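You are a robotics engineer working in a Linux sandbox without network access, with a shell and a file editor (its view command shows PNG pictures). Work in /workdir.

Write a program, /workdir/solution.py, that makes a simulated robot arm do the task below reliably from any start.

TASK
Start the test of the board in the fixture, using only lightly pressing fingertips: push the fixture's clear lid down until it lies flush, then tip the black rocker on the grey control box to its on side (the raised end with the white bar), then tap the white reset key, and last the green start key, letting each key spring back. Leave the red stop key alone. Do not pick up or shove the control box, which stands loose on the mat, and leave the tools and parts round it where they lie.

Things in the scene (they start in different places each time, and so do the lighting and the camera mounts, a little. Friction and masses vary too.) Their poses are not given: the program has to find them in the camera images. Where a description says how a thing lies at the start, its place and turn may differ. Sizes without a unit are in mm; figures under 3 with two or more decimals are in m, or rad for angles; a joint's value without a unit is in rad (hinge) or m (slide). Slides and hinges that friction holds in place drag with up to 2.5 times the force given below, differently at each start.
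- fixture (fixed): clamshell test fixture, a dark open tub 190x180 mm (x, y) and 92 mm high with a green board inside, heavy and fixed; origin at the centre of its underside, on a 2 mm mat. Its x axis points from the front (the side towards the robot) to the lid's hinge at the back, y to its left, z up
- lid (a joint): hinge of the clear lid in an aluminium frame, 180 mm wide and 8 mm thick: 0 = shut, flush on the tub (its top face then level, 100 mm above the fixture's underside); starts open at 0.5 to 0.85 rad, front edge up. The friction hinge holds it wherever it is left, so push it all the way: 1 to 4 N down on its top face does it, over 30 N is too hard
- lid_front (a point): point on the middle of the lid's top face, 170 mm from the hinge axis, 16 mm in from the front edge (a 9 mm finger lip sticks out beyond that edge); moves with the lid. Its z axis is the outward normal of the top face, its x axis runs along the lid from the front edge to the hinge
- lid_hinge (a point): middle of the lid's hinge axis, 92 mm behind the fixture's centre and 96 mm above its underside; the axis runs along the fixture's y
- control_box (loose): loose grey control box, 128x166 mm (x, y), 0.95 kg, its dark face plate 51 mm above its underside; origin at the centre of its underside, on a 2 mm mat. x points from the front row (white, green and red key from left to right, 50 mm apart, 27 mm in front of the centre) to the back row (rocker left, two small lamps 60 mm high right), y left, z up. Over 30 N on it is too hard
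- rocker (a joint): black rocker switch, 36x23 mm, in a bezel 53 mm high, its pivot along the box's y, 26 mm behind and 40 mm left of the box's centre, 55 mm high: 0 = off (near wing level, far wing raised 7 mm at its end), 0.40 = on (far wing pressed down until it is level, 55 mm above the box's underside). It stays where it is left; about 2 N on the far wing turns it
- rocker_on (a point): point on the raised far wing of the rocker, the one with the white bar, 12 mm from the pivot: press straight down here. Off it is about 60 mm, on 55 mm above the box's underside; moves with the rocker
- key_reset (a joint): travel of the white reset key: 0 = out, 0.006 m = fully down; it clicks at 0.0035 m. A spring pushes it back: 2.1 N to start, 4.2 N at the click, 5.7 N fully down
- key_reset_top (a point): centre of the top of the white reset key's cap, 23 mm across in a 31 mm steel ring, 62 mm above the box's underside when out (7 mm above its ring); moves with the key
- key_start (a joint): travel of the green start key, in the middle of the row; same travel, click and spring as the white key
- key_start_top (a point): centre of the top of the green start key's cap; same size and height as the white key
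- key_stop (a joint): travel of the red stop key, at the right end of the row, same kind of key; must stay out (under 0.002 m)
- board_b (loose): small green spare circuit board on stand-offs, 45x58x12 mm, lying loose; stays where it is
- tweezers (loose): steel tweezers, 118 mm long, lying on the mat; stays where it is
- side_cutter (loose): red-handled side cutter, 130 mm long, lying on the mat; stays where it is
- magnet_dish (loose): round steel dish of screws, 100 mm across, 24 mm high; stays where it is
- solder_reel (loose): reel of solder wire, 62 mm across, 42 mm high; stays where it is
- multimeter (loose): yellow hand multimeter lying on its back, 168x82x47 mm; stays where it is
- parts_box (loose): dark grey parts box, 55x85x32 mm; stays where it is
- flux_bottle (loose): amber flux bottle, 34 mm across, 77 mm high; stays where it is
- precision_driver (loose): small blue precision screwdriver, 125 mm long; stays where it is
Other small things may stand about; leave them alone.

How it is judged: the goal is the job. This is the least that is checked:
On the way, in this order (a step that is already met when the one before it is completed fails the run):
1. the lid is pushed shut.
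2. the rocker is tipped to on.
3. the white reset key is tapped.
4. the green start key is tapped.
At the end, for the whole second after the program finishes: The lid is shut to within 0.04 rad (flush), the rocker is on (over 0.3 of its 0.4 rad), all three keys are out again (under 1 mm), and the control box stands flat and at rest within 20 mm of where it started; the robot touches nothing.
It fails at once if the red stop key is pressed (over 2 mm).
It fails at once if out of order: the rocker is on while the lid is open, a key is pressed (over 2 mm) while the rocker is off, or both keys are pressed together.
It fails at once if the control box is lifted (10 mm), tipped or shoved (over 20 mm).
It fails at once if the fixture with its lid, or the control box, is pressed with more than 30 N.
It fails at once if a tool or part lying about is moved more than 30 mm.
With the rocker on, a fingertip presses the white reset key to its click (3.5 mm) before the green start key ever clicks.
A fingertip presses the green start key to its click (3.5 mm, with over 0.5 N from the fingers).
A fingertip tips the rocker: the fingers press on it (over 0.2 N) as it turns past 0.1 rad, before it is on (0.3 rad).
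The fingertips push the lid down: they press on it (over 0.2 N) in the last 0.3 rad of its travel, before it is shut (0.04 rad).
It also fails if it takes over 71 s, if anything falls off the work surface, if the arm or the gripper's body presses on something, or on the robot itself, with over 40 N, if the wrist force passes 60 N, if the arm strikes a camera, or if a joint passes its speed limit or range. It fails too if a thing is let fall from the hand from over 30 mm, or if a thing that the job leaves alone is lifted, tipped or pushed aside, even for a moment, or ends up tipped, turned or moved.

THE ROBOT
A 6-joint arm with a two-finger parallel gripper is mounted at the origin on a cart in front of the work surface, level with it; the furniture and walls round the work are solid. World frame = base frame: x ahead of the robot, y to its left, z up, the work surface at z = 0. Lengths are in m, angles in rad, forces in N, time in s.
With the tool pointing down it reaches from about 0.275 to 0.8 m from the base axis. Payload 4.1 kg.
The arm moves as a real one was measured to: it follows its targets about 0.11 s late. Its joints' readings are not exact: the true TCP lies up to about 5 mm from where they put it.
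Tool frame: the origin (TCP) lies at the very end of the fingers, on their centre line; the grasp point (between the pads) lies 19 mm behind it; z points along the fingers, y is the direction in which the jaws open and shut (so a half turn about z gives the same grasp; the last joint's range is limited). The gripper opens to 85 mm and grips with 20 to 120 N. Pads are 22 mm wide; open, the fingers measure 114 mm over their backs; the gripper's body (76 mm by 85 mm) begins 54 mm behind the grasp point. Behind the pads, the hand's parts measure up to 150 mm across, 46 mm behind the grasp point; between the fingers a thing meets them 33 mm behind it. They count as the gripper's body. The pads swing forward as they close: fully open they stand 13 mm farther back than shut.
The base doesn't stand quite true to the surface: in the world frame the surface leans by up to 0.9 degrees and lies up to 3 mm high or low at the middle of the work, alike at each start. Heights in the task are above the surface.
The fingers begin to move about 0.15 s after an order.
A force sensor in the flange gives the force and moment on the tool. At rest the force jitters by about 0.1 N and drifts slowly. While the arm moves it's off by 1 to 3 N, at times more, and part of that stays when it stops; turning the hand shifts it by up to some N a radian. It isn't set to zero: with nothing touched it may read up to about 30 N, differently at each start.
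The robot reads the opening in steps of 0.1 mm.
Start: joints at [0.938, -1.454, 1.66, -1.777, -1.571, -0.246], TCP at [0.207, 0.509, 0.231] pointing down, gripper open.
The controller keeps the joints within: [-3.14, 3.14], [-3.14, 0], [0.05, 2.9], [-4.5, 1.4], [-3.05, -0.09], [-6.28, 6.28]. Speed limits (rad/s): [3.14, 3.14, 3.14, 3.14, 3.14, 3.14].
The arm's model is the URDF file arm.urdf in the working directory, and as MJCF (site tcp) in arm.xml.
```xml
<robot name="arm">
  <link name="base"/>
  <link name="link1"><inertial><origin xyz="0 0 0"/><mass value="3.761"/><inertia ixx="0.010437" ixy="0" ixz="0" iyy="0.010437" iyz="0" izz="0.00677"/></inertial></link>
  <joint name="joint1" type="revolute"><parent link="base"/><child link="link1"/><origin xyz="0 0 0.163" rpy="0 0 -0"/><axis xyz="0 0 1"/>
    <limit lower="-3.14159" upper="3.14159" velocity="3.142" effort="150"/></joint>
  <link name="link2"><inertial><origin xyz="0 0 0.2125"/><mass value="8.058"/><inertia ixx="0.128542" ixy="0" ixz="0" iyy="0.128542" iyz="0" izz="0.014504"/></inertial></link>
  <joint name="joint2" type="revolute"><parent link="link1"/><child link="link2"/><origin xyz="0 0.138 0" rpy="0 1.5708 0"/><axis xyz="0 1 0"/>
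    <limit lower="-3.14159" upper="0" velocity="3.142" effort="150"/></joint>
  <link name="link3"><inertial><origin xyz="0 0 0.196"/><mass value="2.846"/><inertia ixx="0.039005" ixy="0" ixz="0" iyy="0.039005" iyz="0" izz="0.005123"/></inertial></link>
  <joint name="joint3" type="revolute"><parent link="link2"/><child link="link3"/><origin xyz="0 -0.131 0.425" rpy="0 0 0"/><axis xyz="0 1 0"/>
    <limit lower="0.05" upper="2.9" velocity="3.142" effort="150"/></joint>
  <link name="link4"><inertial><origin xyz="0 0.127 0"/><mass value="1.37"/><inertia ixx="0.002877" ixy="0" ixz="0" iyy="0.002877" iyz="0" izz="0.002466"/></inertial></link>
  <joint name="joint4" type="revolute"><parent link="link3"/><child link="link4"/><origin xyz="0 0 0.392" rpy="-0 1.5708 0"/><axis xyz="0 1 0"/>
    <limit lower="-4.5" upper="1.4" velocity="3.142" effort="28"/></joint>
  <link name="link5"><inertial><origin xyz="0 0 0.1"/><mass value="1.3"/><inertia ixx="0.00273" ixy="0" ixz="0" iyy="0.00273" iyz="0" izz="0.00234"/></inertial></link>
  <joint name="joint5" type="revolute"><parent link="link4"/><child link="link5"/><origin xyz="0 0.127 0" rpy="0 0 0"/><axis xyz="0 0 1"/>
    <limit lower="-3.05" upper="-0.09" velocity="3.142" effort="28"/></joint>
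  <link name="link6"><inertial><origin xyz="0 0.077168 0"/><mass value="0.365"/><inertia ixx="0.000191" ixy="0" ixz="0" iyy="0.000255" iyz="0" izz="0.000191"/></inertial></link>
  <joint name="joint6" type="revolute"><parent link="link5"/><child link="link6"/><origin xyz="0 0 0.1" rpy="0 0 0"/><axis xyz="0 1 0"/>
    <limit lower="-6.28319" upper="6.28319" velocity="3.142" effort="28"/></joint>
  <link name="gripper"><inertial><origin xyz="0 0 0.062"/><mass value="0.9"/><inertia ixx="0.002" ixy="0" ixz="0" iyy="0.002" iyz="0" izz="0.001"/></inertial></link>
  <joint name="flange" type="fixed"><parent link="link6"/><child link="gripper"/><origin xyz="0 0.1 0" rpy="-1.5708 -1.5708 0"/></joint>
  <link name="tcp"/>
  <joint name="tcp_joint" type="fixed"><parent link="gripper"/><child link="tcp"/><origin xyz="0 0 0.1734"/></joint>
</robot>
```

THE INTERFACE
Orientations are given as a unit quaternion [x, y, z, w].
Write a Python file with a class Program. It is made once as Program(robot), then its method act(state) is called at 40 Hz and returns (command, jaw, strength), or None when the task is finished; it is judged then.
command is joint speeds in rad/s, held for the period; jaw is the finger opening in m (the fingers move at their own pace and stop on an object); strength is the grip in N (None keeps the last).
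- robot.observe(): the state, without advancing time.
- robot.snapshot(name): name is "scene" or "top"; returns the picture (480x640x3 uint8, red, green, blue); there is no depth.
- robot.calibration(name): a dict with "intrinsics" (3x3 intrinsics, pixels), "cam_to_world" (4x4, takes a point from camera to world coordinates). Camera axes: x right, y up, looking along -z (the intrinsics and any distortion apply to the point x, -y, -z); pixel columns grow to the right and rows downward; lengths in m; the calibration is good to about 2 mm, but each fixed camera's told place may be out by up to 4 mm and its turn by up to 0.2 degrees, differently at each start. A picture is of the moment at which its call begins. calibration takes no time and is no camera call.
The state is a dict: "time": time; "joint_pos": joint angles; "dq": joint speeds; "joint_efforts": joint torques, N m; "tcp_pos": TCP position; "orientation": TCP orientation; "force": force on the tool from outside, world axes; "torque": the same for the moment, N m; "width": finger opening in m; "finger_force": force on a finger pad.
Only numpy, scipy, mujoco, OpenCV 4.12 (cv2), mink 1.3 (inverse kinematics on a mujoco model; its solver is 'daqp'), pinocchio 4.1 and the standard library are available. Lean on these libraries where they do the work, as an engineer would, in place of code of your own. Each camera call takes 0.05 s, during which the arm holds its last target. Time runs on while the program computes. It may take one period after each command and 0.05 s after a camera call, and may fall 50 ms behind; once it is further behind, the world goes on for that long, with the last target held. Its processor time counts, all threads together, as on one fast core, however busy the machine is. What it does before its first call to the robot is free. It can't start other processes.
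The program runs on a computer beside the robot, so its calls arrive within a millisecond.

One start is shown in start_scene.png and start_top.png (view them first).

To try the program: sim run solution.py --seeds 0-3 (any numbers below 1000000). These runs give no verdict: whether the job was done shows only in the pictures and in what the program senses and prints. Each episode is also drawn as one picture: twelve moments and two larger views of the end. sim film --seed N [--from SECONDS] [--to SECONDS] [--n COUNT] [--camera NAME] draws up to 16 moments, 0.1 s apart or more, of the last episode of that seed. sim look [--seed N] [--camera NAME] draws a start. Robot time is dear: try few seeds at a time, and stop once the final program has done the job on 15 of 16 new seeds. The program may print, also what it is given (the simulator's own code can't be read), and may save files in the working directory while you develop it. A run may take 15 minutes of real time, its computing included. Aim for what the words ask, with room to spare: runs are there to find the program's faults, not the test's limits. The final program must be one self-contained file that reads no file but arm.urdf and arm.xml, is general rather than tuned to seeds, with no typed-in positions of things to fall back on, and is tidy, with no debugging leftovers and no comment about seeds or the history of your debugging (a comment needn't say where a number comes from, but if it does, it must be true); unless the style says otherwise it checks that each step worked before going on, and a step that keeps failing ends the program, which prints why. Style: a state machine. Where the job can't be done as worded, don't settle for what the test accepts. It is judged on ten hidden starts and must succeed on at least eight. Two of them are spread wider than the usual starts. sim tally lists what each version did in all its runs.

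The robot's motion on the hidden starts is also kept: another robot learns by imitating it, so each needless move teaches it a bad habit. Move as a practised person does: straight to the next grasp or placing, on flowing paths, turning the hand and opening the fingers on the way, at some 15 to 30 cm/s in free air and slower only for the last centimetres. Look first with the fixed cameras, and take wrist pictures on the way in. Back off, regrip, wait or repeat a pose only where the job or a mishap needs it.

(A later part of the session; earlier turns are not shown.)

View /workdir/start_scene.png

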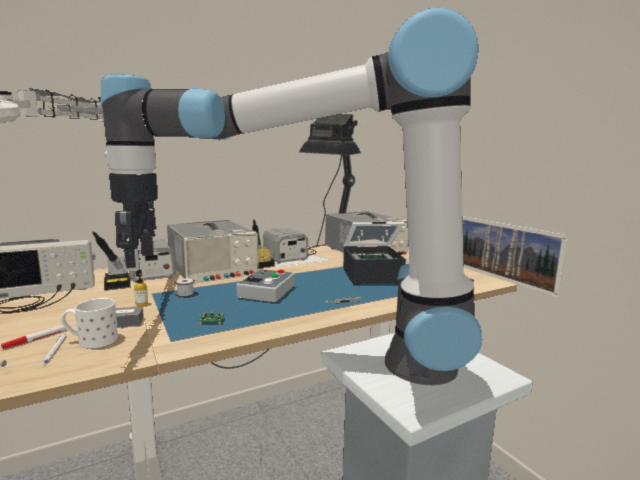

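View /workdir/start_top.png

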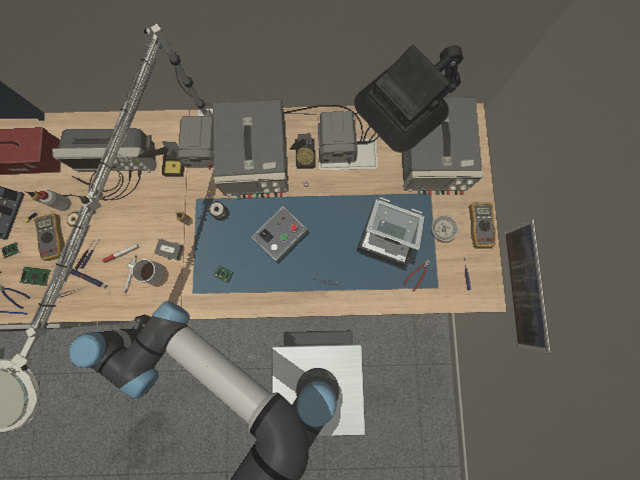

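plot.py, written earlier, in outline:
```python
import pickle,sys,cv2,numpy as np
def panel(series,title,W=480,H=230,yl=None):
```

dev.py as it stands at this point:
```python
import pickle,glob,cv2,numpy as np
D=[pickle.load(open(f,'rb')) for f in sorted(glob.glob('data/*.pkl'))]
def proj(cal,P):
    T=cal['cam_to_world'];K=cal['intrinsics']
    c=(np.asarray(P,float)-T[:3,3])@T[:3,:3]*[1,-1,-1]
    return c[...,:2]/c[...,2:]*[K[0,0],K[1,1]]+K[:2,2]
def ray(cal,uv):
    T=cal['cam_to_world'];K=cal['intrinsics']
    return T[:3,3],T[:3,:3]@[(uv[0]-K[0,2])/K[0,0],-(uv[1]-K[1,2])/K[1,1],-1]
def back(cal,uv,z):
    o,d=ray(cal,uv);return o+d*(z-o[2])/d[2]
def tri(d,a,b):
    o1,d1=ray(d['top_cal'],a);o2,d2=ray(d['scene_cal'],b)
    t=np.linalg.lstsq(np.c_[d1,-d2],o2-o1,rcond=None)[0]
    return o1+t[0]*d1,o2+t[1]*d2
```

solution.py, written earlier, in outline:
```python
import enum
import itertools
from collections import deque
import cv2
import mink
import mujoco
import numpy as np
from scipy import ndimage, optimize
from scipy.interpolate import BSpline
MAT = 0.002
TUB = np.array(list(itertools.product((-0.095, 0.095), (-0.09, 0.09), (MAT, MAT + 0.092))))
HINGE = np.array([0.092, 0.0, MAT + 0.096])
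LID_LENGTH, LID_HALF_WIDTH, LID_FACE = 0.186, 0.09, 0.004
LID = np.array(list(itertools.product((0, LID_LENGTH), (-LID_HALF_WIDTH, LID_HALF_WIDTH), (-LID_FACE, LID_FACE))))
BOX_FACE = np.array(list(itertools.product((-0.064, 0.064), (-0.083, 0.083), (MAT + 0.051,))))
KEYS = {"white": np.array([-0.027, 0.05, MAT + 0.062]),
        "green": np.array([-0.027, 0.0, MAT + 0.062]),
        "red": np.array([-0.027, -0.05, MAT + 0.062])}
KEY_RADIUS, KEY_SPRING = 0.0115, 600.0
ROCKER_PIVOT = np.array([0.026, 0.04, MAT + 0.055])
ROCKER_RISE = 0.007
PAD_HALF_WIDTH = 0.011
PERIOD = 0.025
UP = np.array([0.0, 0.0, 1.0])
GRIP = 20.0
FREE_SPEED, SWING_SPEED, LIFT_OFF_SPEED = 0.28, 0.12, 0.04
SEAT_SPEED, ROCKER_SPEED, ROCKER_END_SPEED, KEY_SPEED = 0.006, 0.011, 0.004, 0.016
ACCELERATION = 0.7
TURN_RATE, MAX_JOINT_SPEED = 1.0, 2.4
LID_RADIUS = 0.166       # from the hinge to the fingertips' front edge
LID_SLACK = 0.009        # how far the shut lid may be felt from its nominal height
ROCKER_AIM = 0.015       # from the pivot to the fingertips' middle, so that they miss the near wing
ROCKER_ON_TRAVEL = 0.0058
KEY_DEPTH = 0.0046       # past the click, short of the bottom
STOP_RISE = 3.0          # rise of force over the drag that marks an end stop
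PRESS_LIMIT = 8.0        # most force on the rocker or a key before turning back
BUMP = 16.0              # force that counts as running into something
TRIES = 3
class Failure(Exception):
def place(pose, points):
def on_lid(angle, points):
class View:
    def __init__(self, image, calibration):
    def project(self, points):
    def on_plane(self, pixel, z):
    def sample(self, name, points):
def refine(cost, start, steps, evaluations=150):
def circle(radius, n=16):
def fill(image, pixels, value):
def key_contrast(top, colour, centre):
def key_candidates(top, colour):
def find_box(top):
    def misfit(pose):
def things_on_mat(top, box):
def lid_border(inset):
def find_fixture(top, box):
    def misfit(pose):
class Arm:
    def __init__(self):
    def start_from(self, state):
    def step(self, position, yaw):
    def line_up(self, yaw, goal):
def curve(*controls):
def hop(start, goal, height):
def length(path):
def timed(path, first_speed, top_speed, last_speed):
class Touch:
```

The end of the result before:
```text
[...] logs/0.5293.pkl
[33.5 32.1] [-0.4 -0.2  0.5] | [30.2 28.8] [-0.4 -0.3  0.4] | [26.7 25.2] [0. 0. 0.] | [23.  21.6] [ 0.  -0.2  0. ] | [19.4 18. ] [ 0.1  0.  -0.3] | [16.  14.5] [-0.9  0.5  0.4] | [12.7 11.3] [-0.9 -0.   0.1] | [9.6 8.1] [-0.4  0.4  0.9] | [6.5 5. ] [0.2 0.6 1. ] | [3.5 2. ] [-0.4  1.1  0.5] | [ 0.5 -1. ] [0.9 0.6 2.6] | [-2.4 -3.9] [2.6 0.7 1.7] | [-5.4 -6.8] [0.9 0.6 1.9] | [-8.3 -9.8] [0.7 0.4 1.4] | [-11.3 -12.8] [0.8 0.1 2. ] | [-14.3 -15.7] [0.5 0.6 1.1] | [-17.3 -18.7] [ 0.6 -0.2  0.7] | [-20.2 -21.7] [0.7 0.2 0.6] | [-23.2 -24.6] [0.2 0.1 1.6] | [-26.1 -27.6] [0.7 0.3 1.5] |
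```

```bash
cd /workdir; rm logs/*; cat > away.py <<'E'

_Q=Program
class Program(_Q):
    once=FORCE_LID
    def look(s):
        r=yield from _Q.look(s)
        s.box0=s.box.copy();s.pic0=s.robot.snapshot('scene')
        s.box=np.r_[place(s.box,[OFFSET,0,0])[:2],s.box[2]];return r
    def shut_lid(s):
        r=yield from _Q.shut_lid(s)
        if s.once: s.once=False;return State.BACK_OFF_LID
        return r
    def withdraw(s):
        yield from _Q.withdraw(s)
        p=s.arm.position
        yield from s.travel(curve(p,p+.15*UP,[.25,.45,.25]),0,0)
        for i in range(10): yield s.arm.position,s.arm.yaw
        print('box moved mm/mrad',((find_box(View(s.robot.snapshot('top'),s.robot.calibration('top')))-s.box0)*1e3).round(1))
        v=View(s.pic0,s.robot.calibration('scene'));u,w=v.project(place(s.box0,ROCKER_PIVOT)).astype(int)
        cv2.imwrite('logs/r%.4f.png'%s.box[0],cv2.resize(np.hstack([i[w-20:w+20,u-35:u+35,::-1] for i in (s.pic0,s.robot.snapshot('scene'))]),None,fx=8,fy=8,interpolation=cv2.INTER_CUBIC))
        return State.DONE
E
(cat solution.py logger.py; sed 's/OFFSET/-0.013/;s/FORCE_LID/True/' away.py) > t3.py; (cat solution.py logger.py; sed 's/OFFSET/0.015/;s/FORCE_LID/False/' away.py) > t4.py
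sim run t3.py --seeds 4,8; sim run t4.py --seeds 4,8; python plot.py logs/*.pkl
python -c "
import cv2,glob,numpy as np
cv2.imwrite('m2.png',np.vstack([cv2.imread(f) for f in sorted(glob.glob('logs/r*'))]))"
```

View /workdir/m.png

View /workdir/m2.png

```text
seed 4: ran (20.11 s, 0.11 s of it while the program computed)
  peaks (forces smoothed over 0.04 s; joint_speed as a share of its limit): {'wrist_N': 10.23, 'joint_speed': 0.25}
  printed:
    box moved mm/mrad [ 0.1 -0.   1.5]
    logs/0.5083.pkl [0.508 0.232 2.988] [ 0.537 -0.178  0.054  0.802]
seed 8: ran (21.8 s, 0.23 s of it while the program computed)
  peaks (forces smoothed over 0.04 s; joint_speed as a share of its limit): {'wrist_N': 8.36, 'joint_speed': 0.42}
  printed:
    Trying again: the rocker was not felt to tip all the way
    box moved mm/mrad [0. 0. 0.]
    logs/0.5664.pkl [ 0.566  0.142 -0.665] [ 0.537 -0.213  0.208  0.605]
seed 4 drawn, picture: /workdir/pics/film_24_4.png
seed 8 drawn, picture: /workdir/pics/film_24_8.png
2 run
seed 4: ran (21.33 s, 0.11 s of it while the program computed)
  peaks (forces smoothed over 0.04 s; joint_speed as a share of its limit): {'wrist_N': 15.83, 'joint_speed': 0.26}
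  printed:
    Trying again: the rocker was not felt to tip all the way
    Trying again: the white key was not felt to go down past its click
    Trying again: the white key was not felt to go down past its click
    Giving up in TAP_KEY: the white key was not felt to go down past its click, after 3 tries
    box moved mm/mrad [-0.1 -0.1  2.4]
    logs/0.4806.pkl [0.481 0.236 2.988] [ 0.537 -0.178  0.054  0.802]
seed 8: ran (17.02 s, 0.17 s of it while the program computed)
  peaks (forces smoothed over 0.04 s; joint_speed as a share of its limit): {'wrist_N': 8.37, 'joint_speed': 0.41}
  printed:
    box moved mm/mrad [0. 0. 0.]
    logs/0.5884.pkl [ 0.588  0.125 -0.665] [ 0.537 -0.213  0.208  0.605]
seed 4 drawn, picture: /workdir/pics/film_26_4.png
seed 8 drawn, picture: /workdir/pics/film_26_8.png
2 run
Traceback (most recent call last):
  File "/workdir/plot.py", line 20, in <module>
    m=np.where((tag==n)|(tag==n+'_hold'))[0];m=np.arange(max(m[0],m[-1]-70),m[-1]+12)
                                                             ~^^^
IndexError: index 0 is out of bounds for axis 0 with size 0
```

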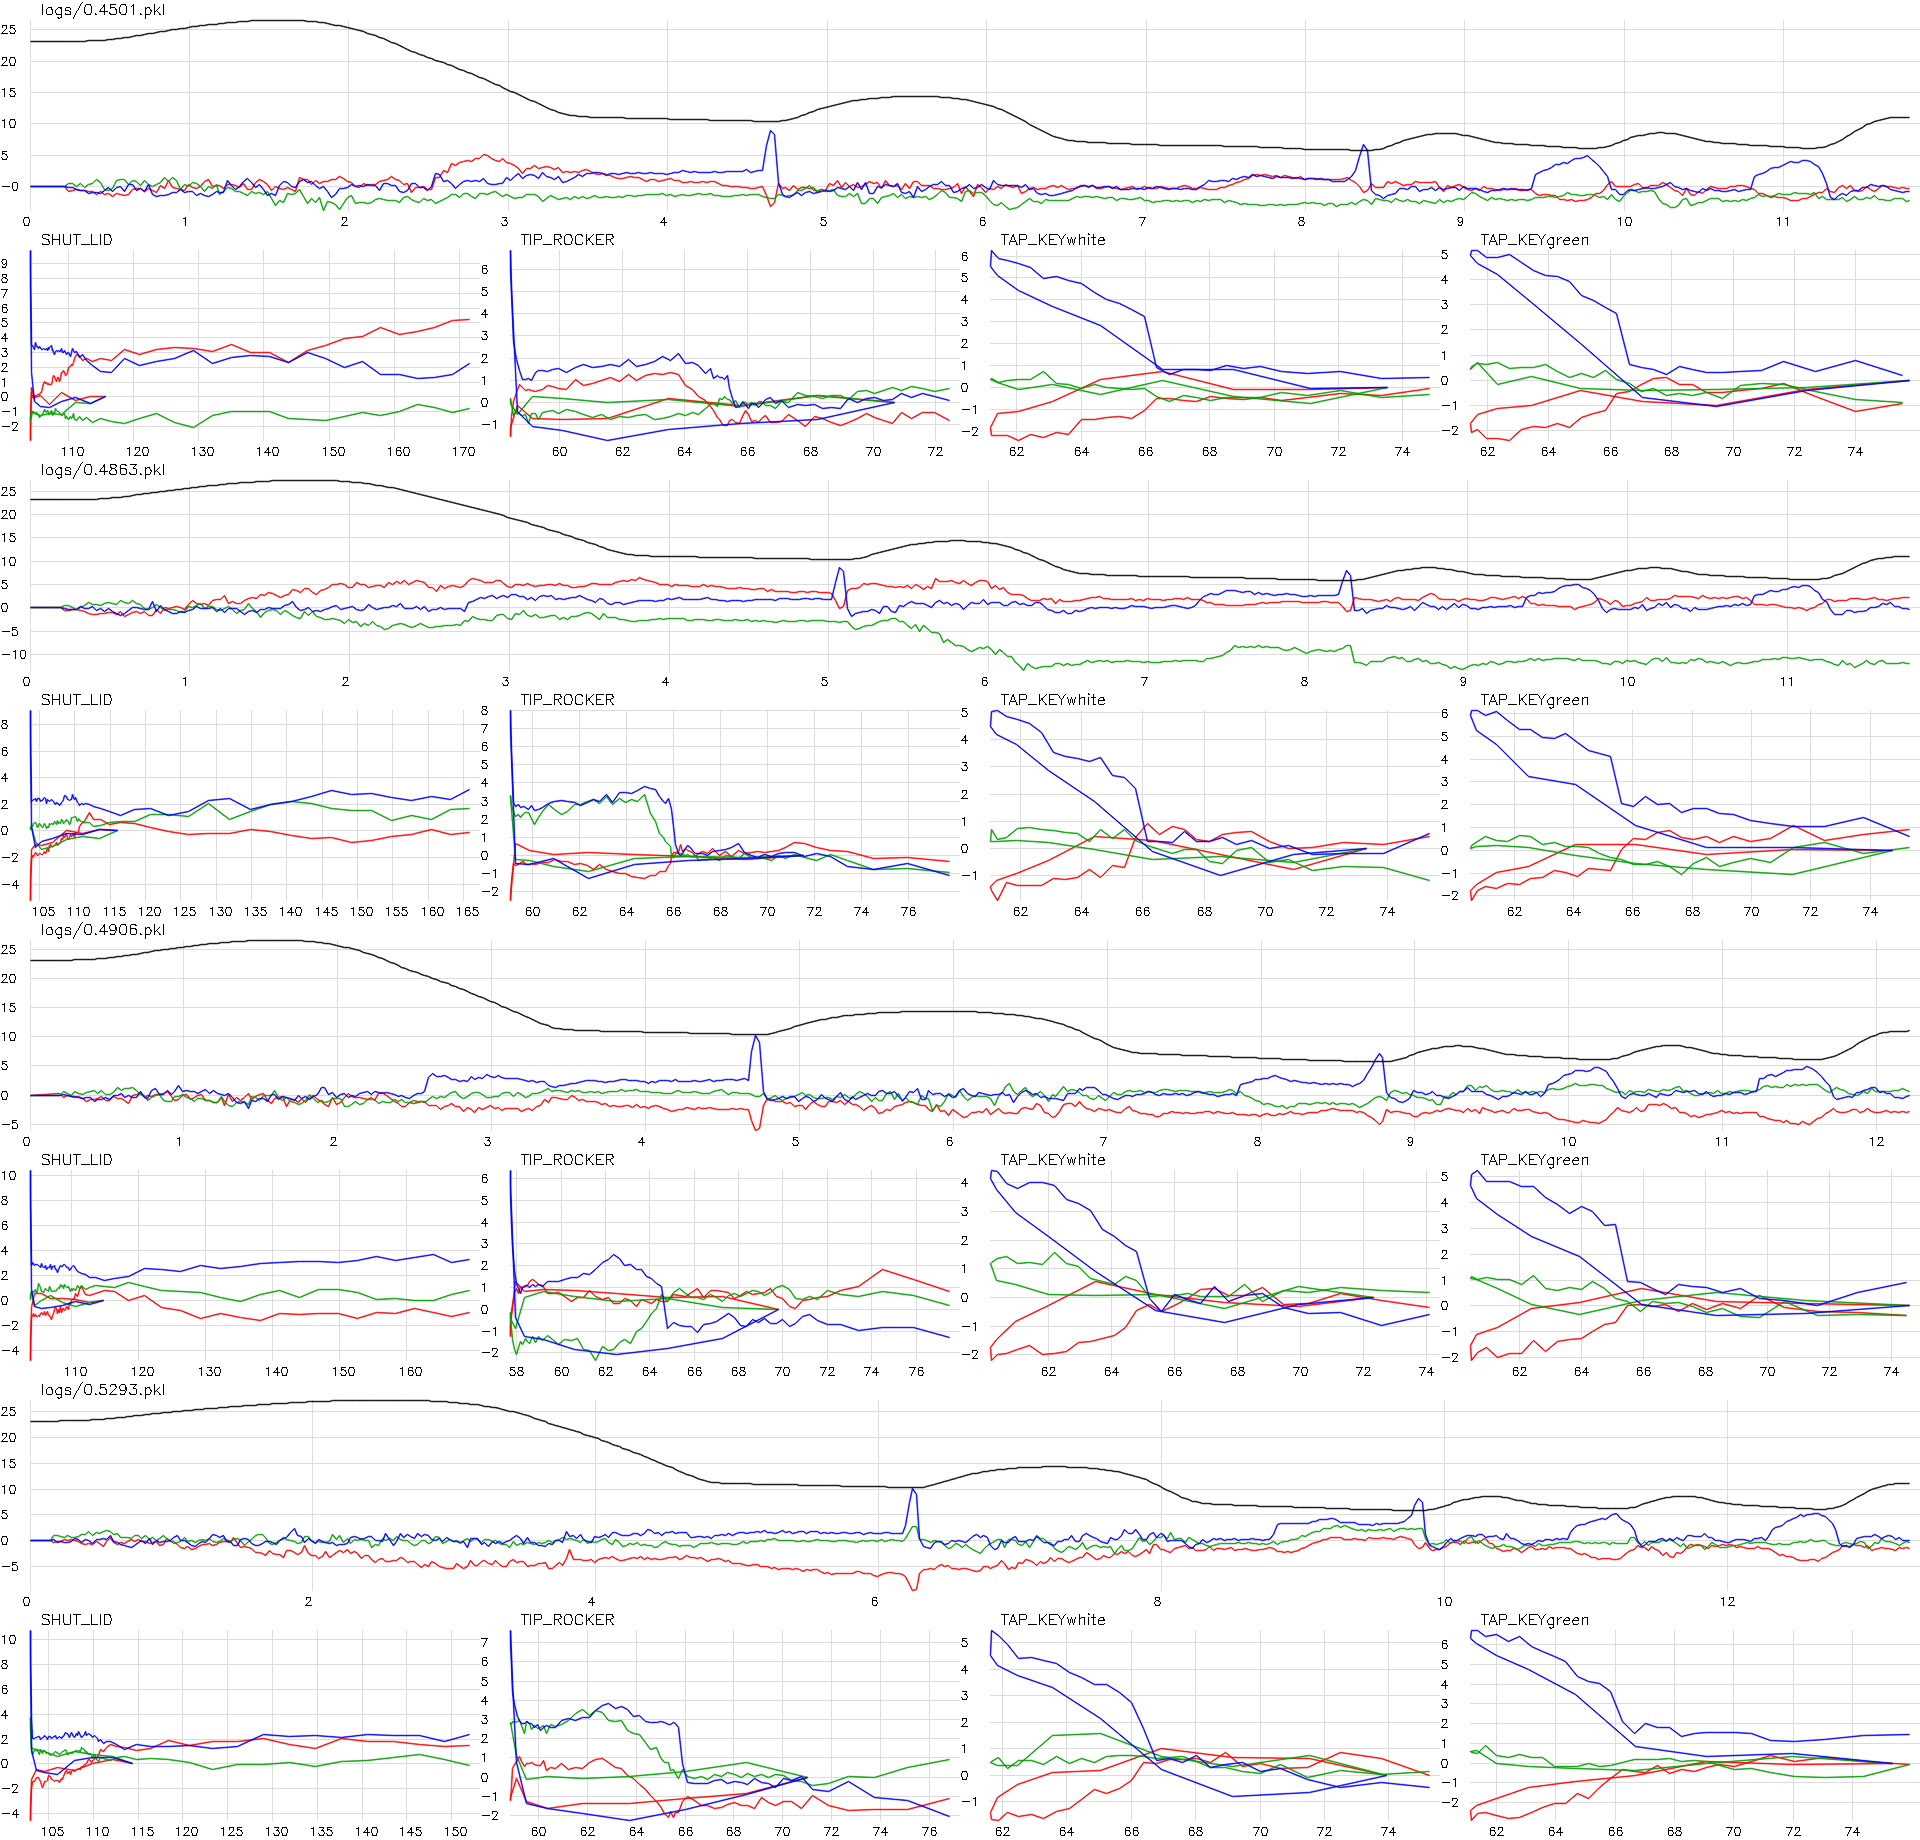

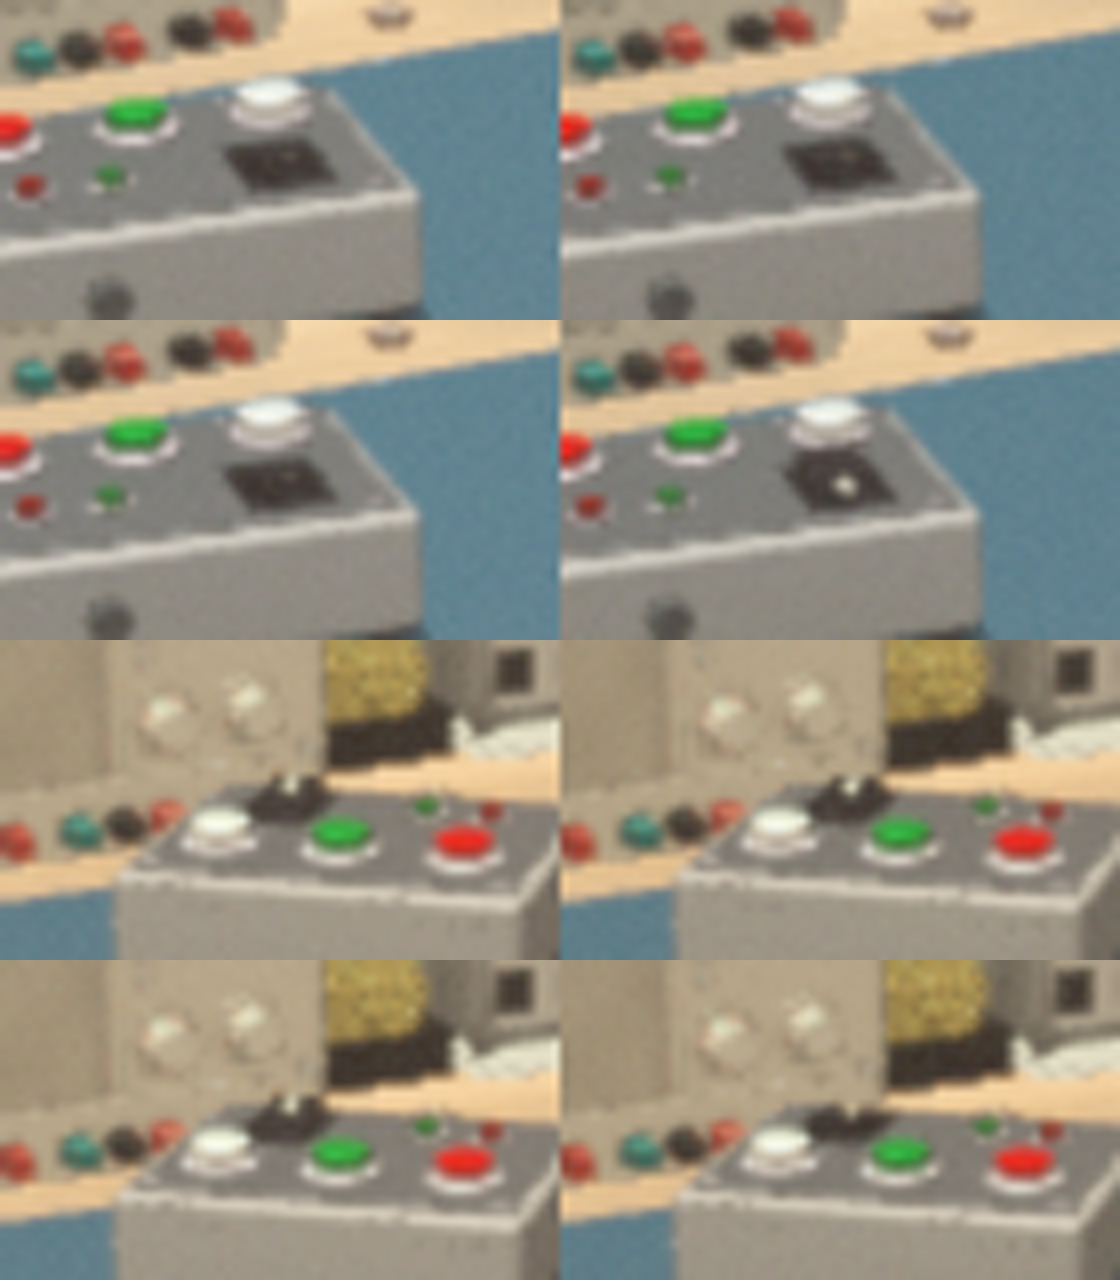

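```bash
cd /workdir; cat > plot2.py <<'E'
from plot import *
rows=[]
for f in sys.argv[1:]:
    L=pickle.load(open(f,'rb'))[0];g=lambda k:np.array([l[k] for l in L]);F=g('force');z=g('tcp_pos')[:,2]*1e3;tag=g('tag');r=[]
    import itertools
    i=0
    for n,grp in itertools.groupby(tag):
        k=len(list(grp));m=np.arange(i,i+k+2);i+=k
        if n.startswith('T'): r.append(panel([(z[m],F[m,j]-F[m[3],j]) for j in range(3)],f[5:11]+n,380,260))
    r+= [np.zeros_like(r[0])]*5;rows.append(np.hstack(r[:5]))
cv2.imwrite('m.png',np.vstack(rows))
E
python plot2.py logs/*.pkl
```

View /workdir/m.png

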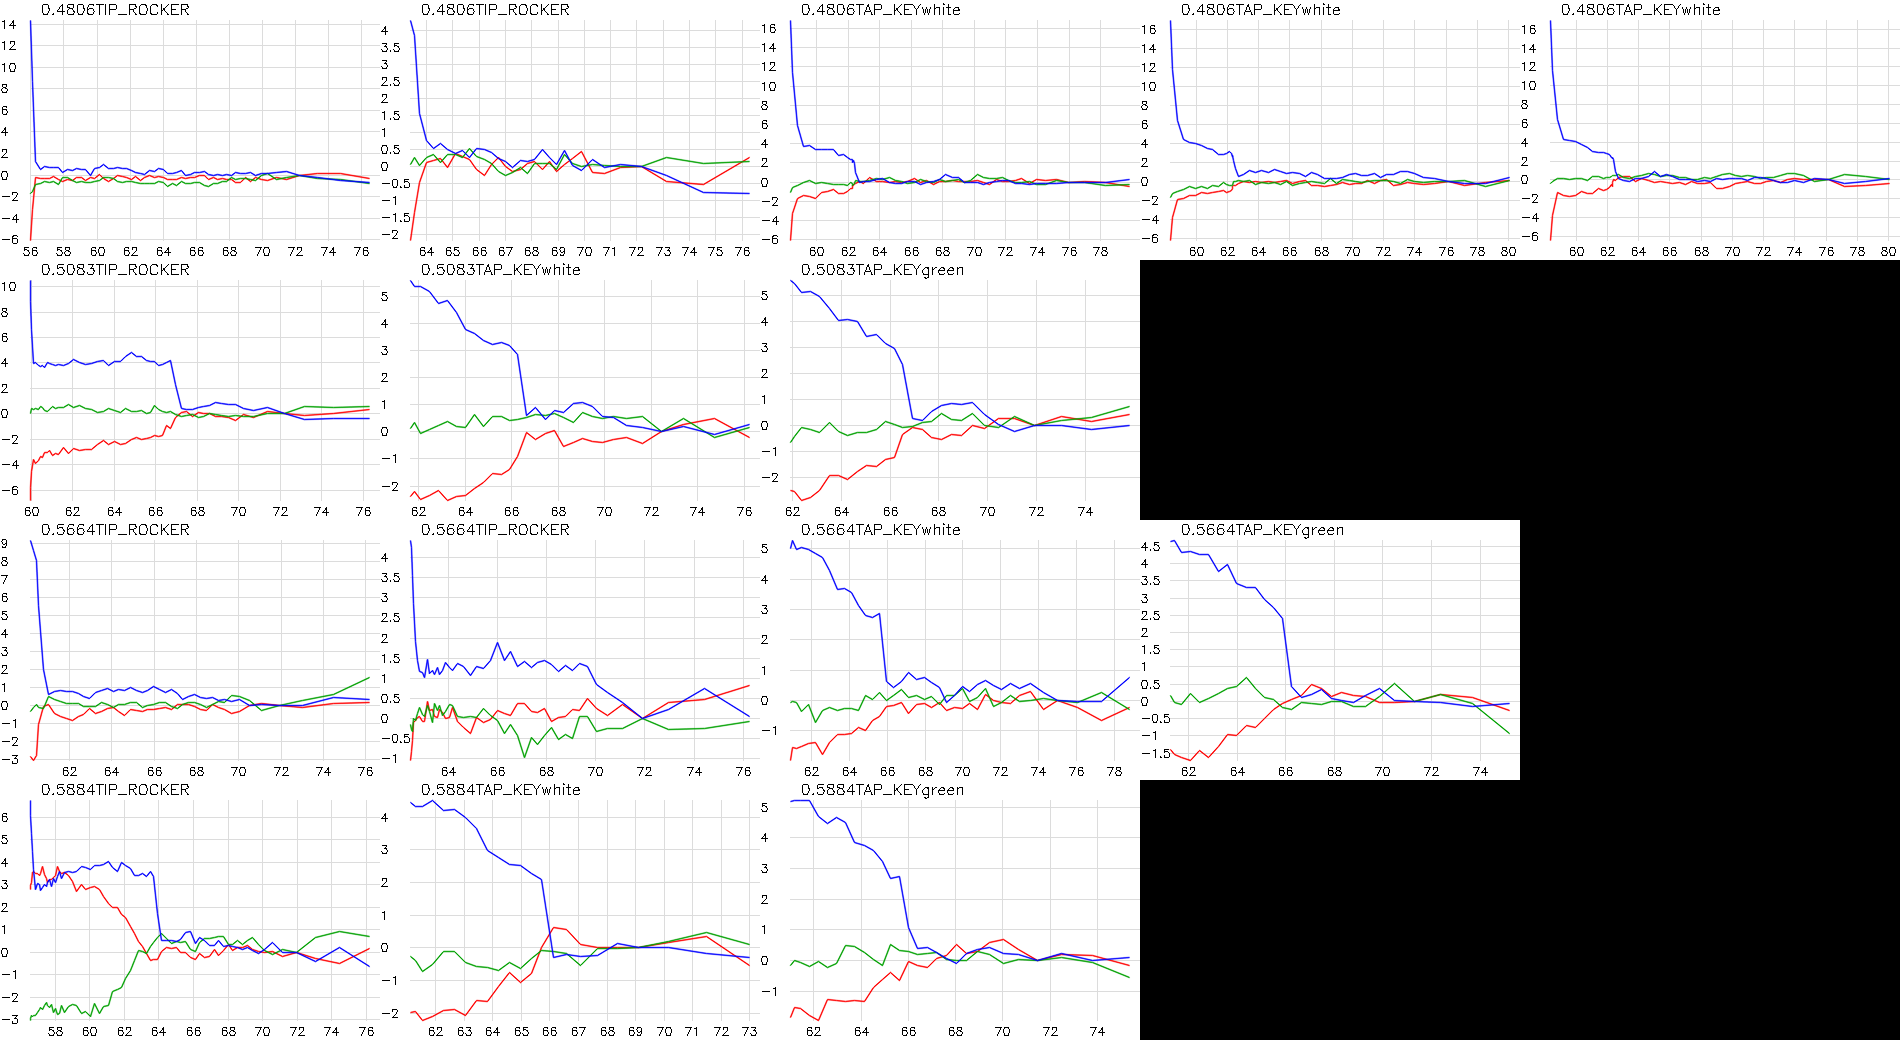

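```bash
cd /workdir; cat > err.py <<'E'
from dev import *
from solution import *
# camera error from static scenery: align rectified top pictures to the first one
xs=np.arange(.25,.75,.002);ys=np.arange(-.6,.55,.002)
G=np.stack([*np.meshgrid(xs,ys,indexing='ij'),np.zeros((len(xs),len(ys)))],-1)
out=[]
for d in D:
    v=View(d['top'],d['top_cal']);uv=v.project(G).astype(np.float32)
    B=cv2.remap(v.layers['blue'],uv,None,cv2.INTER_LINEAR);m=np.median(B[60:200,150:450]);w=np.median(B[10:30,150:450]);M=(B-(m+w)/2)
    def edge(A,c):  # zero crossing along axis 0
        e=[]
        for a in A.T:
            i=np.where(np.sign(a[1:])!=np.sign(a[:-1]))[0]
            if len(i)==1: i=i[0];e.append(c[i]+(c[1]-c[0])*a[i]/(a[i]-a[i+1]))
        return np.median(e)
    fx=edge(M[25:65,200:420],xs[25:65]);l=edge(M[80:170,490:540].T,ys[490:540]);r=edge(M[80:170,60:110].T,ys[60:110])
    cap=v.layers['blue'][300:420,50:130]>.1;lab,n=ndimage.label(cap);k=max(range(1,n+1),key=lambda k:(lab[:,:50]==k).sum());cy,cx=ndimage.center_of_mass(lab==k)
    c=v.on_plane((cx+50,cy+300),.56)
    out.append([fx,l,r,c[0]-.20745,c[1]-.50936,find_box(v)[0]])
out=np.array(out)*1e3;print(out.mean(0));o=out-out.mean(0);o[:,5]=out[:,5];print(o.round(1));print(o.std(0));print(np.corrcoef(o[:,:5].T).round(2))
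cv2.imwrite('m.png',cv2.resize(D[0]['top'][290:410,50:210,::-1],None,fx=6,fy=6,interpolation=cv2.INTER_CUBIC))
E
python err.py
```

View /workdir/m.png

```text
[ 345.93044305  451.0182944  -447.95837427   -1.82993525   -8.08521318
  525.98196672]
[[ 2.700e+00 -2.000e-01 -1.500e+00  4.200e+00  4.000e-01  4.863e+02]
 [ 3.600e+00  1.000e+00 -2.000e-01  2.800e+00  9.000e-01  4.906e+02]
 [-2.600e+00  3.800e+00  4.700e+00 -1.300e+00  2.400e+00  5.293e+02]
 [-3.000e-01 -4.300e+00 -5.300e+00  1.000e-01 -3.700e+00  4.501e+02]
 [-4.300e+00 -1.600e+00  9.000e-01 -7.000e-01 -1.400e+00  4.954e+02]
 [-7.000e-01 -2.100e+00 -1.000e-01  7.000e-01 -1.900e+00  5.751e+02]
 [ 2.000e+00  4.000e-01  0.000e+00 -9.000e-01 -1.400e+00  4.847e+02]
 [ 1.100e+00 -2.000e+00 -3.200e+00 -9.000e-01 -1.900e+00  4.752e+02]
 [-9.000e-01 -1.600e+00 -1.700e+00 -7.000e-01 -1.000e-01  5.766e+02]
 [ 5.600e+00  3.000e-01  4.000e-01  5.800e+00  6.000e-01  5.621e+02]
 [ 3.000e-01  1.500e+00  1.800e+00  2.000e-01  3.000e-01  5.128e+02]
 [-5.800e+00 -2.600e+00 -1.600e+00 -4.600e+00 -2.700e+00  5.094e+02]
 [ 4.000e-01  1.500e+00  1.700e+00  7.000e-01  1.000e+00  5.824e+02]
 [-1.800e+00  4.100e+00  3.500e+00 -3.300e+00  3.300e+00  5.489e+02]
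 [ 1.900e+00 -2.000e-01 -1.500e+00  1.500e+00 -1.000e-01  5.508e+02]
 [-1.200e+00  2.100e+00  2.200e+00 -3.900e+00  4.400e+00  5.859e+02]]
[ 2.80026947  2.2382946   2.42133375  2.66041296  2.09895025 42.16836477]
[[ 1.    0.1  -0.19  0.82  0.1 ]
 [ 0.1   1.    0.89 -0.09  0.89]
 [-0.19  0.89  1.   -0.21  0.77]
 [ 0.82 -0.09 -0.21  1.   -0.1 ]
 [ 0.1   0.89  0.77 -0.1   1.  ]]
```

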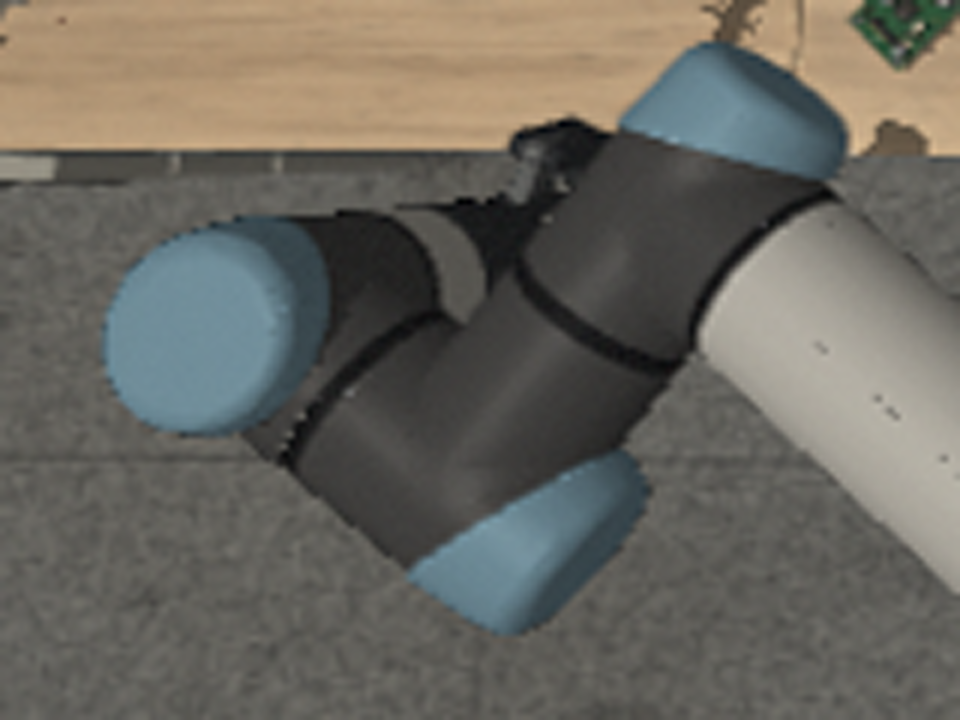

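```bash
cd /workdir; mkdir -p gt; cat > gt.py <<'E'

import pickle
_Q=Program
class Program(_Q):
    def reach_lid(s):
        pics=[];b=s.box;p=s.arm.position
        def snap(): st=s.robot.observe();pics.append((s.robot.snapshot('top'),s.robot.calibration('top'),st))
        g=place(b,ROCKER_PIVOT+[.015,0,.025])
        yield from s.travel(curve(p,[*p[:2],.3],[*g[:2],.4],g),0,0,b[2])
        for i in range(8): yield s.arm.position,s.arm.yaw
        snap();hit=[]
        for n,h in (([1,0,0],.064),([0,1,0],.083),([-1,0,0],.064),([0,-1,0],.083)):
            n=np.array(n,float);g=place(b,n*(h+.024)+[0,0,.044]);p=s.arm.position
            yield from s.travel(curve(p,[*p[:2],.085],[*p[:2],.11],[*g[:2],.11],[*g[:2],.085],g),0,0)
            for i in range(8): yield s.arm.position,s.arm.yaw
            snap();w=place([0,0,b[2]],n);f=[]
            for i in range(170):
                f.append(s.sensed['force']@w)
                if i>10 and f[-1]-np.median(f[-10:])>1.6: break
                yield s.arm.position-w*.006*PERIOD,s.arm.yaw
            hit.append((s.sensed['tcp_pos']-[*b[:2],0])@w-h)
            for i in range(6): yield s.arm.position+w*.001,s.arm.yaw
        e=place([0,0,b[2]],[(hit[0]-hit[2])/2,(hit[1]-hit[3])/2,0])
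        print(b.round(3),np.round(hit,4),'needed shift',(e*1e3).round(1))
        pickle.dump((pics,b,e),open('gt/%.4f.pkl'%b[0],'wb'))
        return State.WITHDRAW
E
cat solution.py gt.py > t5.py; sim run t5.py --seeds 0,3,4,8,15 | grep -v drawn
python - <<'E'
from solution import *
import pickle,glob
rows=[]
for f in sorted(glob.glob('gt/*')):
    r=[]
    for im,cal,st in pickle.load(open(f,'rb'))[0]:
        u,w=View(im,cal).project(st['tcp_pos']+.325*UP).round().astype(int)
        r.append(cv2.resize(im[w-30:w+30,u-30:u+30,::-1],None,fx=5,fy=5,interpolation=cv2.INTER_CUBIC))
    rows.append(np.hstack(r))
cv2.imwrite('m.png',np.vstack(rows))
E
```

View /workdir/m.png

```text
seed 0: ran (21.47 s, 0.09 s of it while the program computed)
  peaks (forces smoothed over 0.04 s; joint_speed as a share of its limit): {'wrist_N': 3.82, 'joint_speed': 0.25}
  printed:
    [ 0.486 -0.115  1.917] [0.0091 0.0153 0.013  0.0089] needed shift [-2.4 -2.9  0. ]
seed 3: ran (21.51 s, 0.08 s of it while the program computed)
  peaks (forces smoothed over 0.04 s; joint_speed as a share of its limit): {'wrist_N': 3.89, 'joint_speed': 0.22}
  printed:
    [ 0.45  -0.127 -0.405] [0.0104 0.0136 0.0115 0.0112] needed shift [0.  1.3 0. ]
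seed 4: ran (20.53 s, 0.13 s of it while the program computed)
  peaks (forces smoothed over 0.04 s; joint_speed as a share of its limit): {'wrist_N': 6.0, 'joint_speed': 0.24}
  printed:
    [0.495 0.234 2.988] [0.0048 0.0137 0.0172 0.0117] needed shift [ 6. -2.  0.]
seed 8: ran (21.18 s, 0.11 s of it while the program computed)
  peaks (forces smoothed over 0.04 s; joint_speed as a share of its limit): {'wrist_N': 3.44, 'joint_speed': 0.26}
  printed:
    [ 0.577  0.134 -0.665] [0.0144 0.0121 0.0078 0.0123] needed shift [ 2.6 -2.1  0. ]
seed 15: ran (22.18 s, 0.11 s of it while the program computed)
  peaks (forces smoothed over 0.04 s; joint_speed as a share of its limit): {'wrist_N': 4.02, 'joint_speed': 0.23}
  printed:
    [ 0.586 -0.201  2.955] [0.008  0.0184 0.0138 0.0054] needed shift [ 1.6 -7.   0. ]
5 run
```

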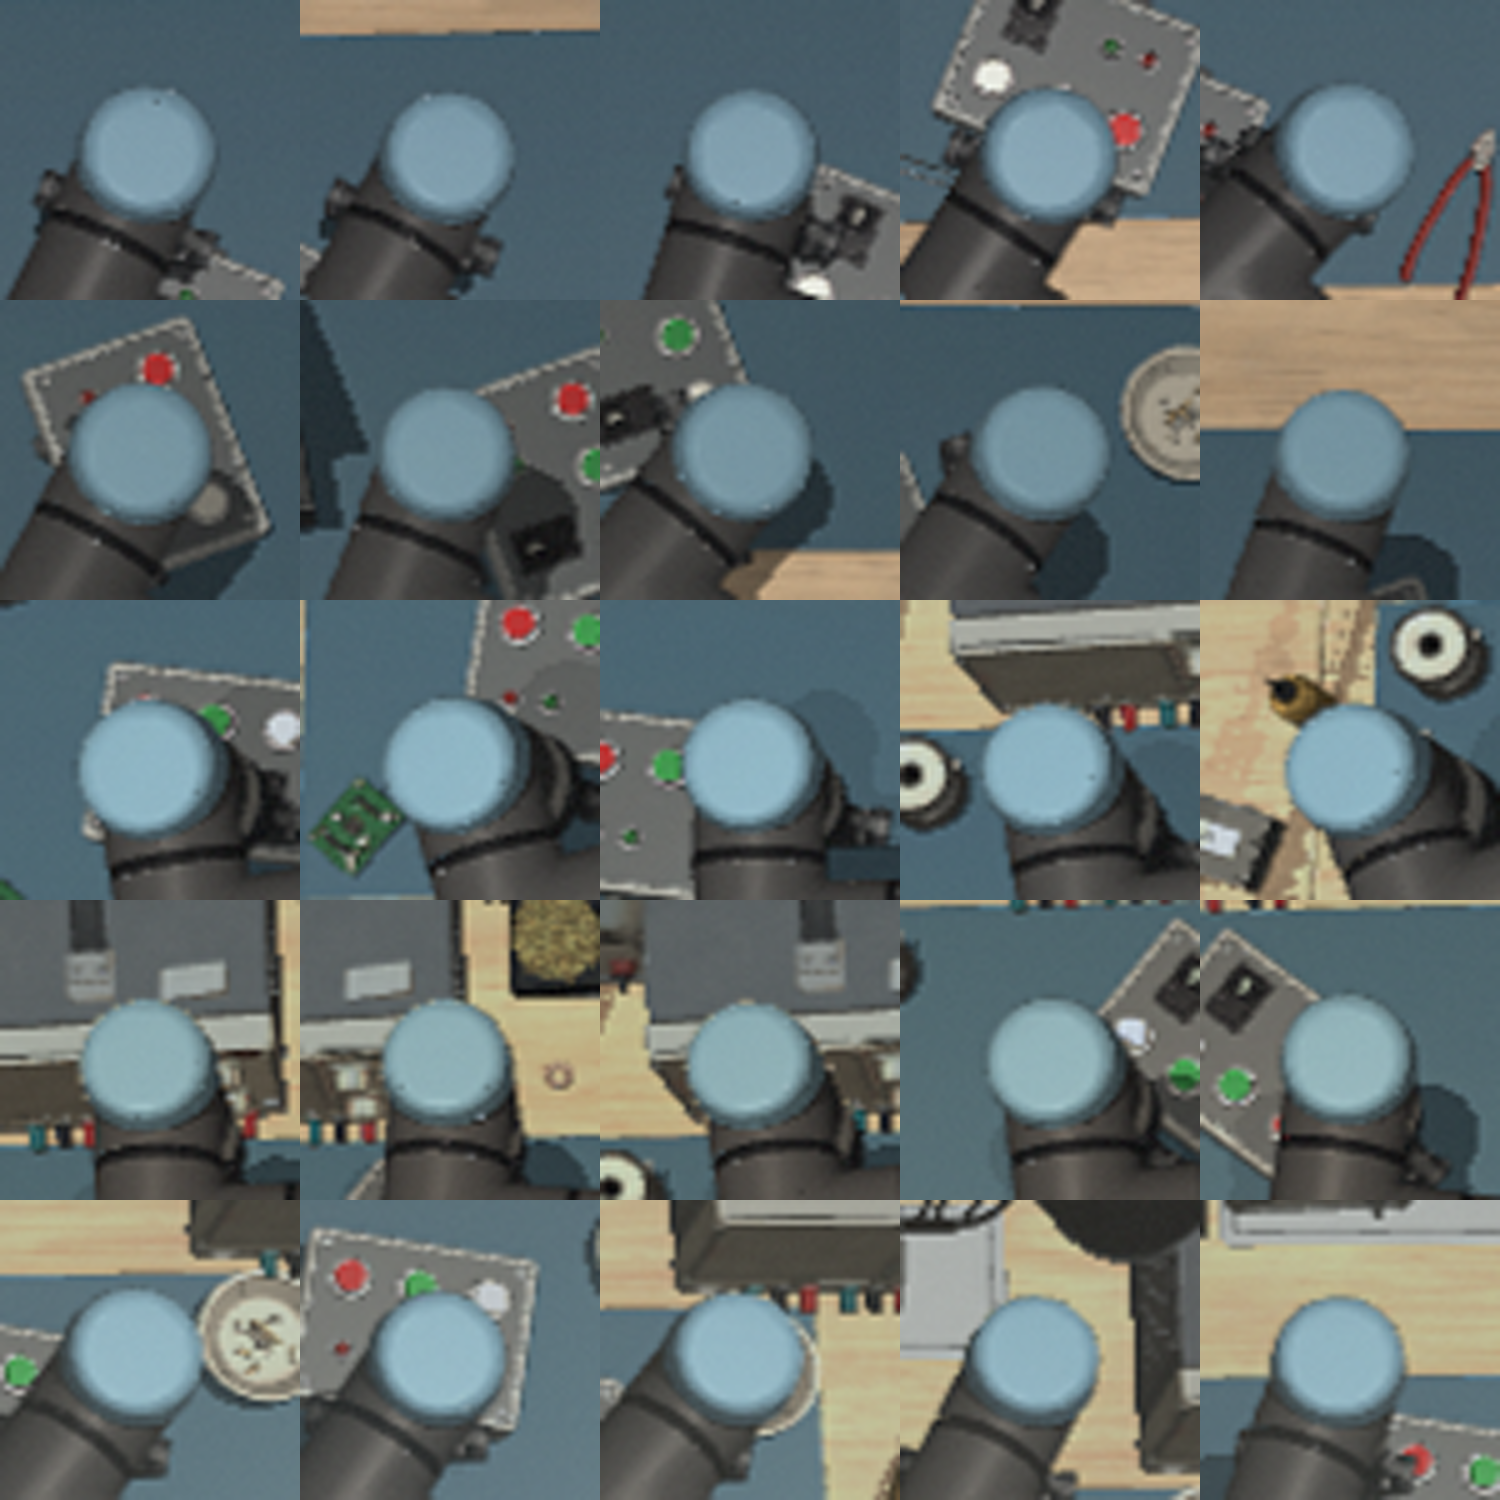

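```bash
cd /workdir; cat > cap.py <<'E'
from solution import *
import pickle,glob
def cap(im,v,tcp,H,thr):
    u,w=v.project(tcp+H*UP).round().astype(int);P=im[w-25:w+26,u-25:u+26].astype(np.float32)
    ref=np.median(P[22:29,22:29],axis=(0,1));like=(np.abs(P/ref-1).max(2)<thr).astype(np.uint8)
    lab,_=ndimage.label(cv2.morphologyEx(like,cv2.MORPH_OPEN,np.ones((3,3))));m=ndimage.binary_fill_holes(lab==lab[25,25])
    cy,cx=ndimage.center_of_mass(m);c=v.on_plane((cx+u-25,cy+w-25),tcp[2]+H)
    rad=np.sqrt(m.sum()/np.pi)*np.linalg.norm(v.on_plane((cx+u-24,cy+w-25),tcp[2]+H)-c)
    return np.r_[(c-tcp)[:2],rad]
G=[pickle.load(open(f,'rb')) for f in sorted(glob.glob('gt/*'))]
for thr in (.12,.18,.25):
  for H in (.315,.32,.325,.33):
    R=[]
    for pics,b,e in G:
        o=np.array([cap(im,View(im,cal),st['tcp_pos'],H,thr) for im,cal,st in pics])*1e3
        R.append(np.r_[o[:,:2].mean(0)+e[:2]*1e3,o.std(0),o[:,2].mean()])
    R=np.array(R);print(thr,H,'rms',np.sqrt((R[:,:2]**2).mean()).round(2),R[:,:2].round(1).tolist(),R[:,2:].mean(0).round(1))
E
python cap.py
```

```text
0.12 0.315 rms 2.64 [[0.6, 2.9], [1.6, 2.3], [0.5, 4.6], [1.9, 3.5], [3.8, -1.2]] [ 0.8  0.6  0.3 29.9]
0.12 0.32 rms 2.12 [[-0.2, 3.3], [0.7, 2.7], [-0.4, 3.4], [0.4, 2.8], [2.4, -0.4]] [ 0.6  0.4  0.3 29.8]
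0.12 0.325 rms 1.96 [[-0.9, 3.8], [-0.2, 3.2], [-1.3, 2.2], [-1.0, 2.1], [1.0, 0.4]] [ 0.6  0.4  0.3 29.6]
0.12 0.33 rms 2.24 [[-1.7, 4.2], [-1.0, 3.6], [-2.1, 1.1], [-2.5, 1.4], [-0.5, 1.1]] [ 0.7  0.5  0.3 29.5]
0.18 0.315 rms 2.7 [[1.3, 2.4], [1.8, 1.8], [0.9, 4.5], [2.1, 3.3], [4.5, -1.6]] [ 0.9  0.7  0.3 31.6]
0.18 0.32 rms 2.06 [[0.5, 2.8], [0.9, 2.2], [0.1, 3.3], [0.6, 2.6], [3.0, -0.8]] [ 0.7  0.5  0.3 31.5]
0.18 0.325 rms 1.74 [[-0.2, 3.3], [0.1, 2.7], [-0.8, 2.1], [-0.8, 2.0], [1.6, -0.1]] [ 0.6  0.4  0.3 31.3]
0.18 0.33 rms 1.9 [[-1.0, 3.7], [-0.8, 3.1], [-1.6, 0.9], [-2.3, 1.3], [0.2, 0.7]] [ 0.7  0.5  0.3 31.2]
0.25 0.315 rms 3.34 [[1.9, 2.0], [1.9, 1.4], [1.2, 4.1], [3.5, 6.4], [4.6, -2.1]] [ 0.8  1.2  0.4 33.5]
0.25 0.32 rms 2.65 [[1.1, 2.5], [1.1, 1.9], [0.3, 3.0], [2.1, 5.7], [3.2, -1.3]] [ 0.7  1.   0.4 33.3]
0.25 0.325 rms 2.16 [[0.3, 2.9], [0.2, 2.4], [-0.5, 1.7], [0.6, 5.0], [1.8, -0.5]] [ 0.7  1.   0.4 33.2]
0.25 0.33 rms 2.09 [[-0.4, 3.4], [-0.7, 2.8], [-1.4, 0.5], [-0.8, 4.5], [0.3, 0.3]] [ 0.8  1.1  0.4 33. ]
```

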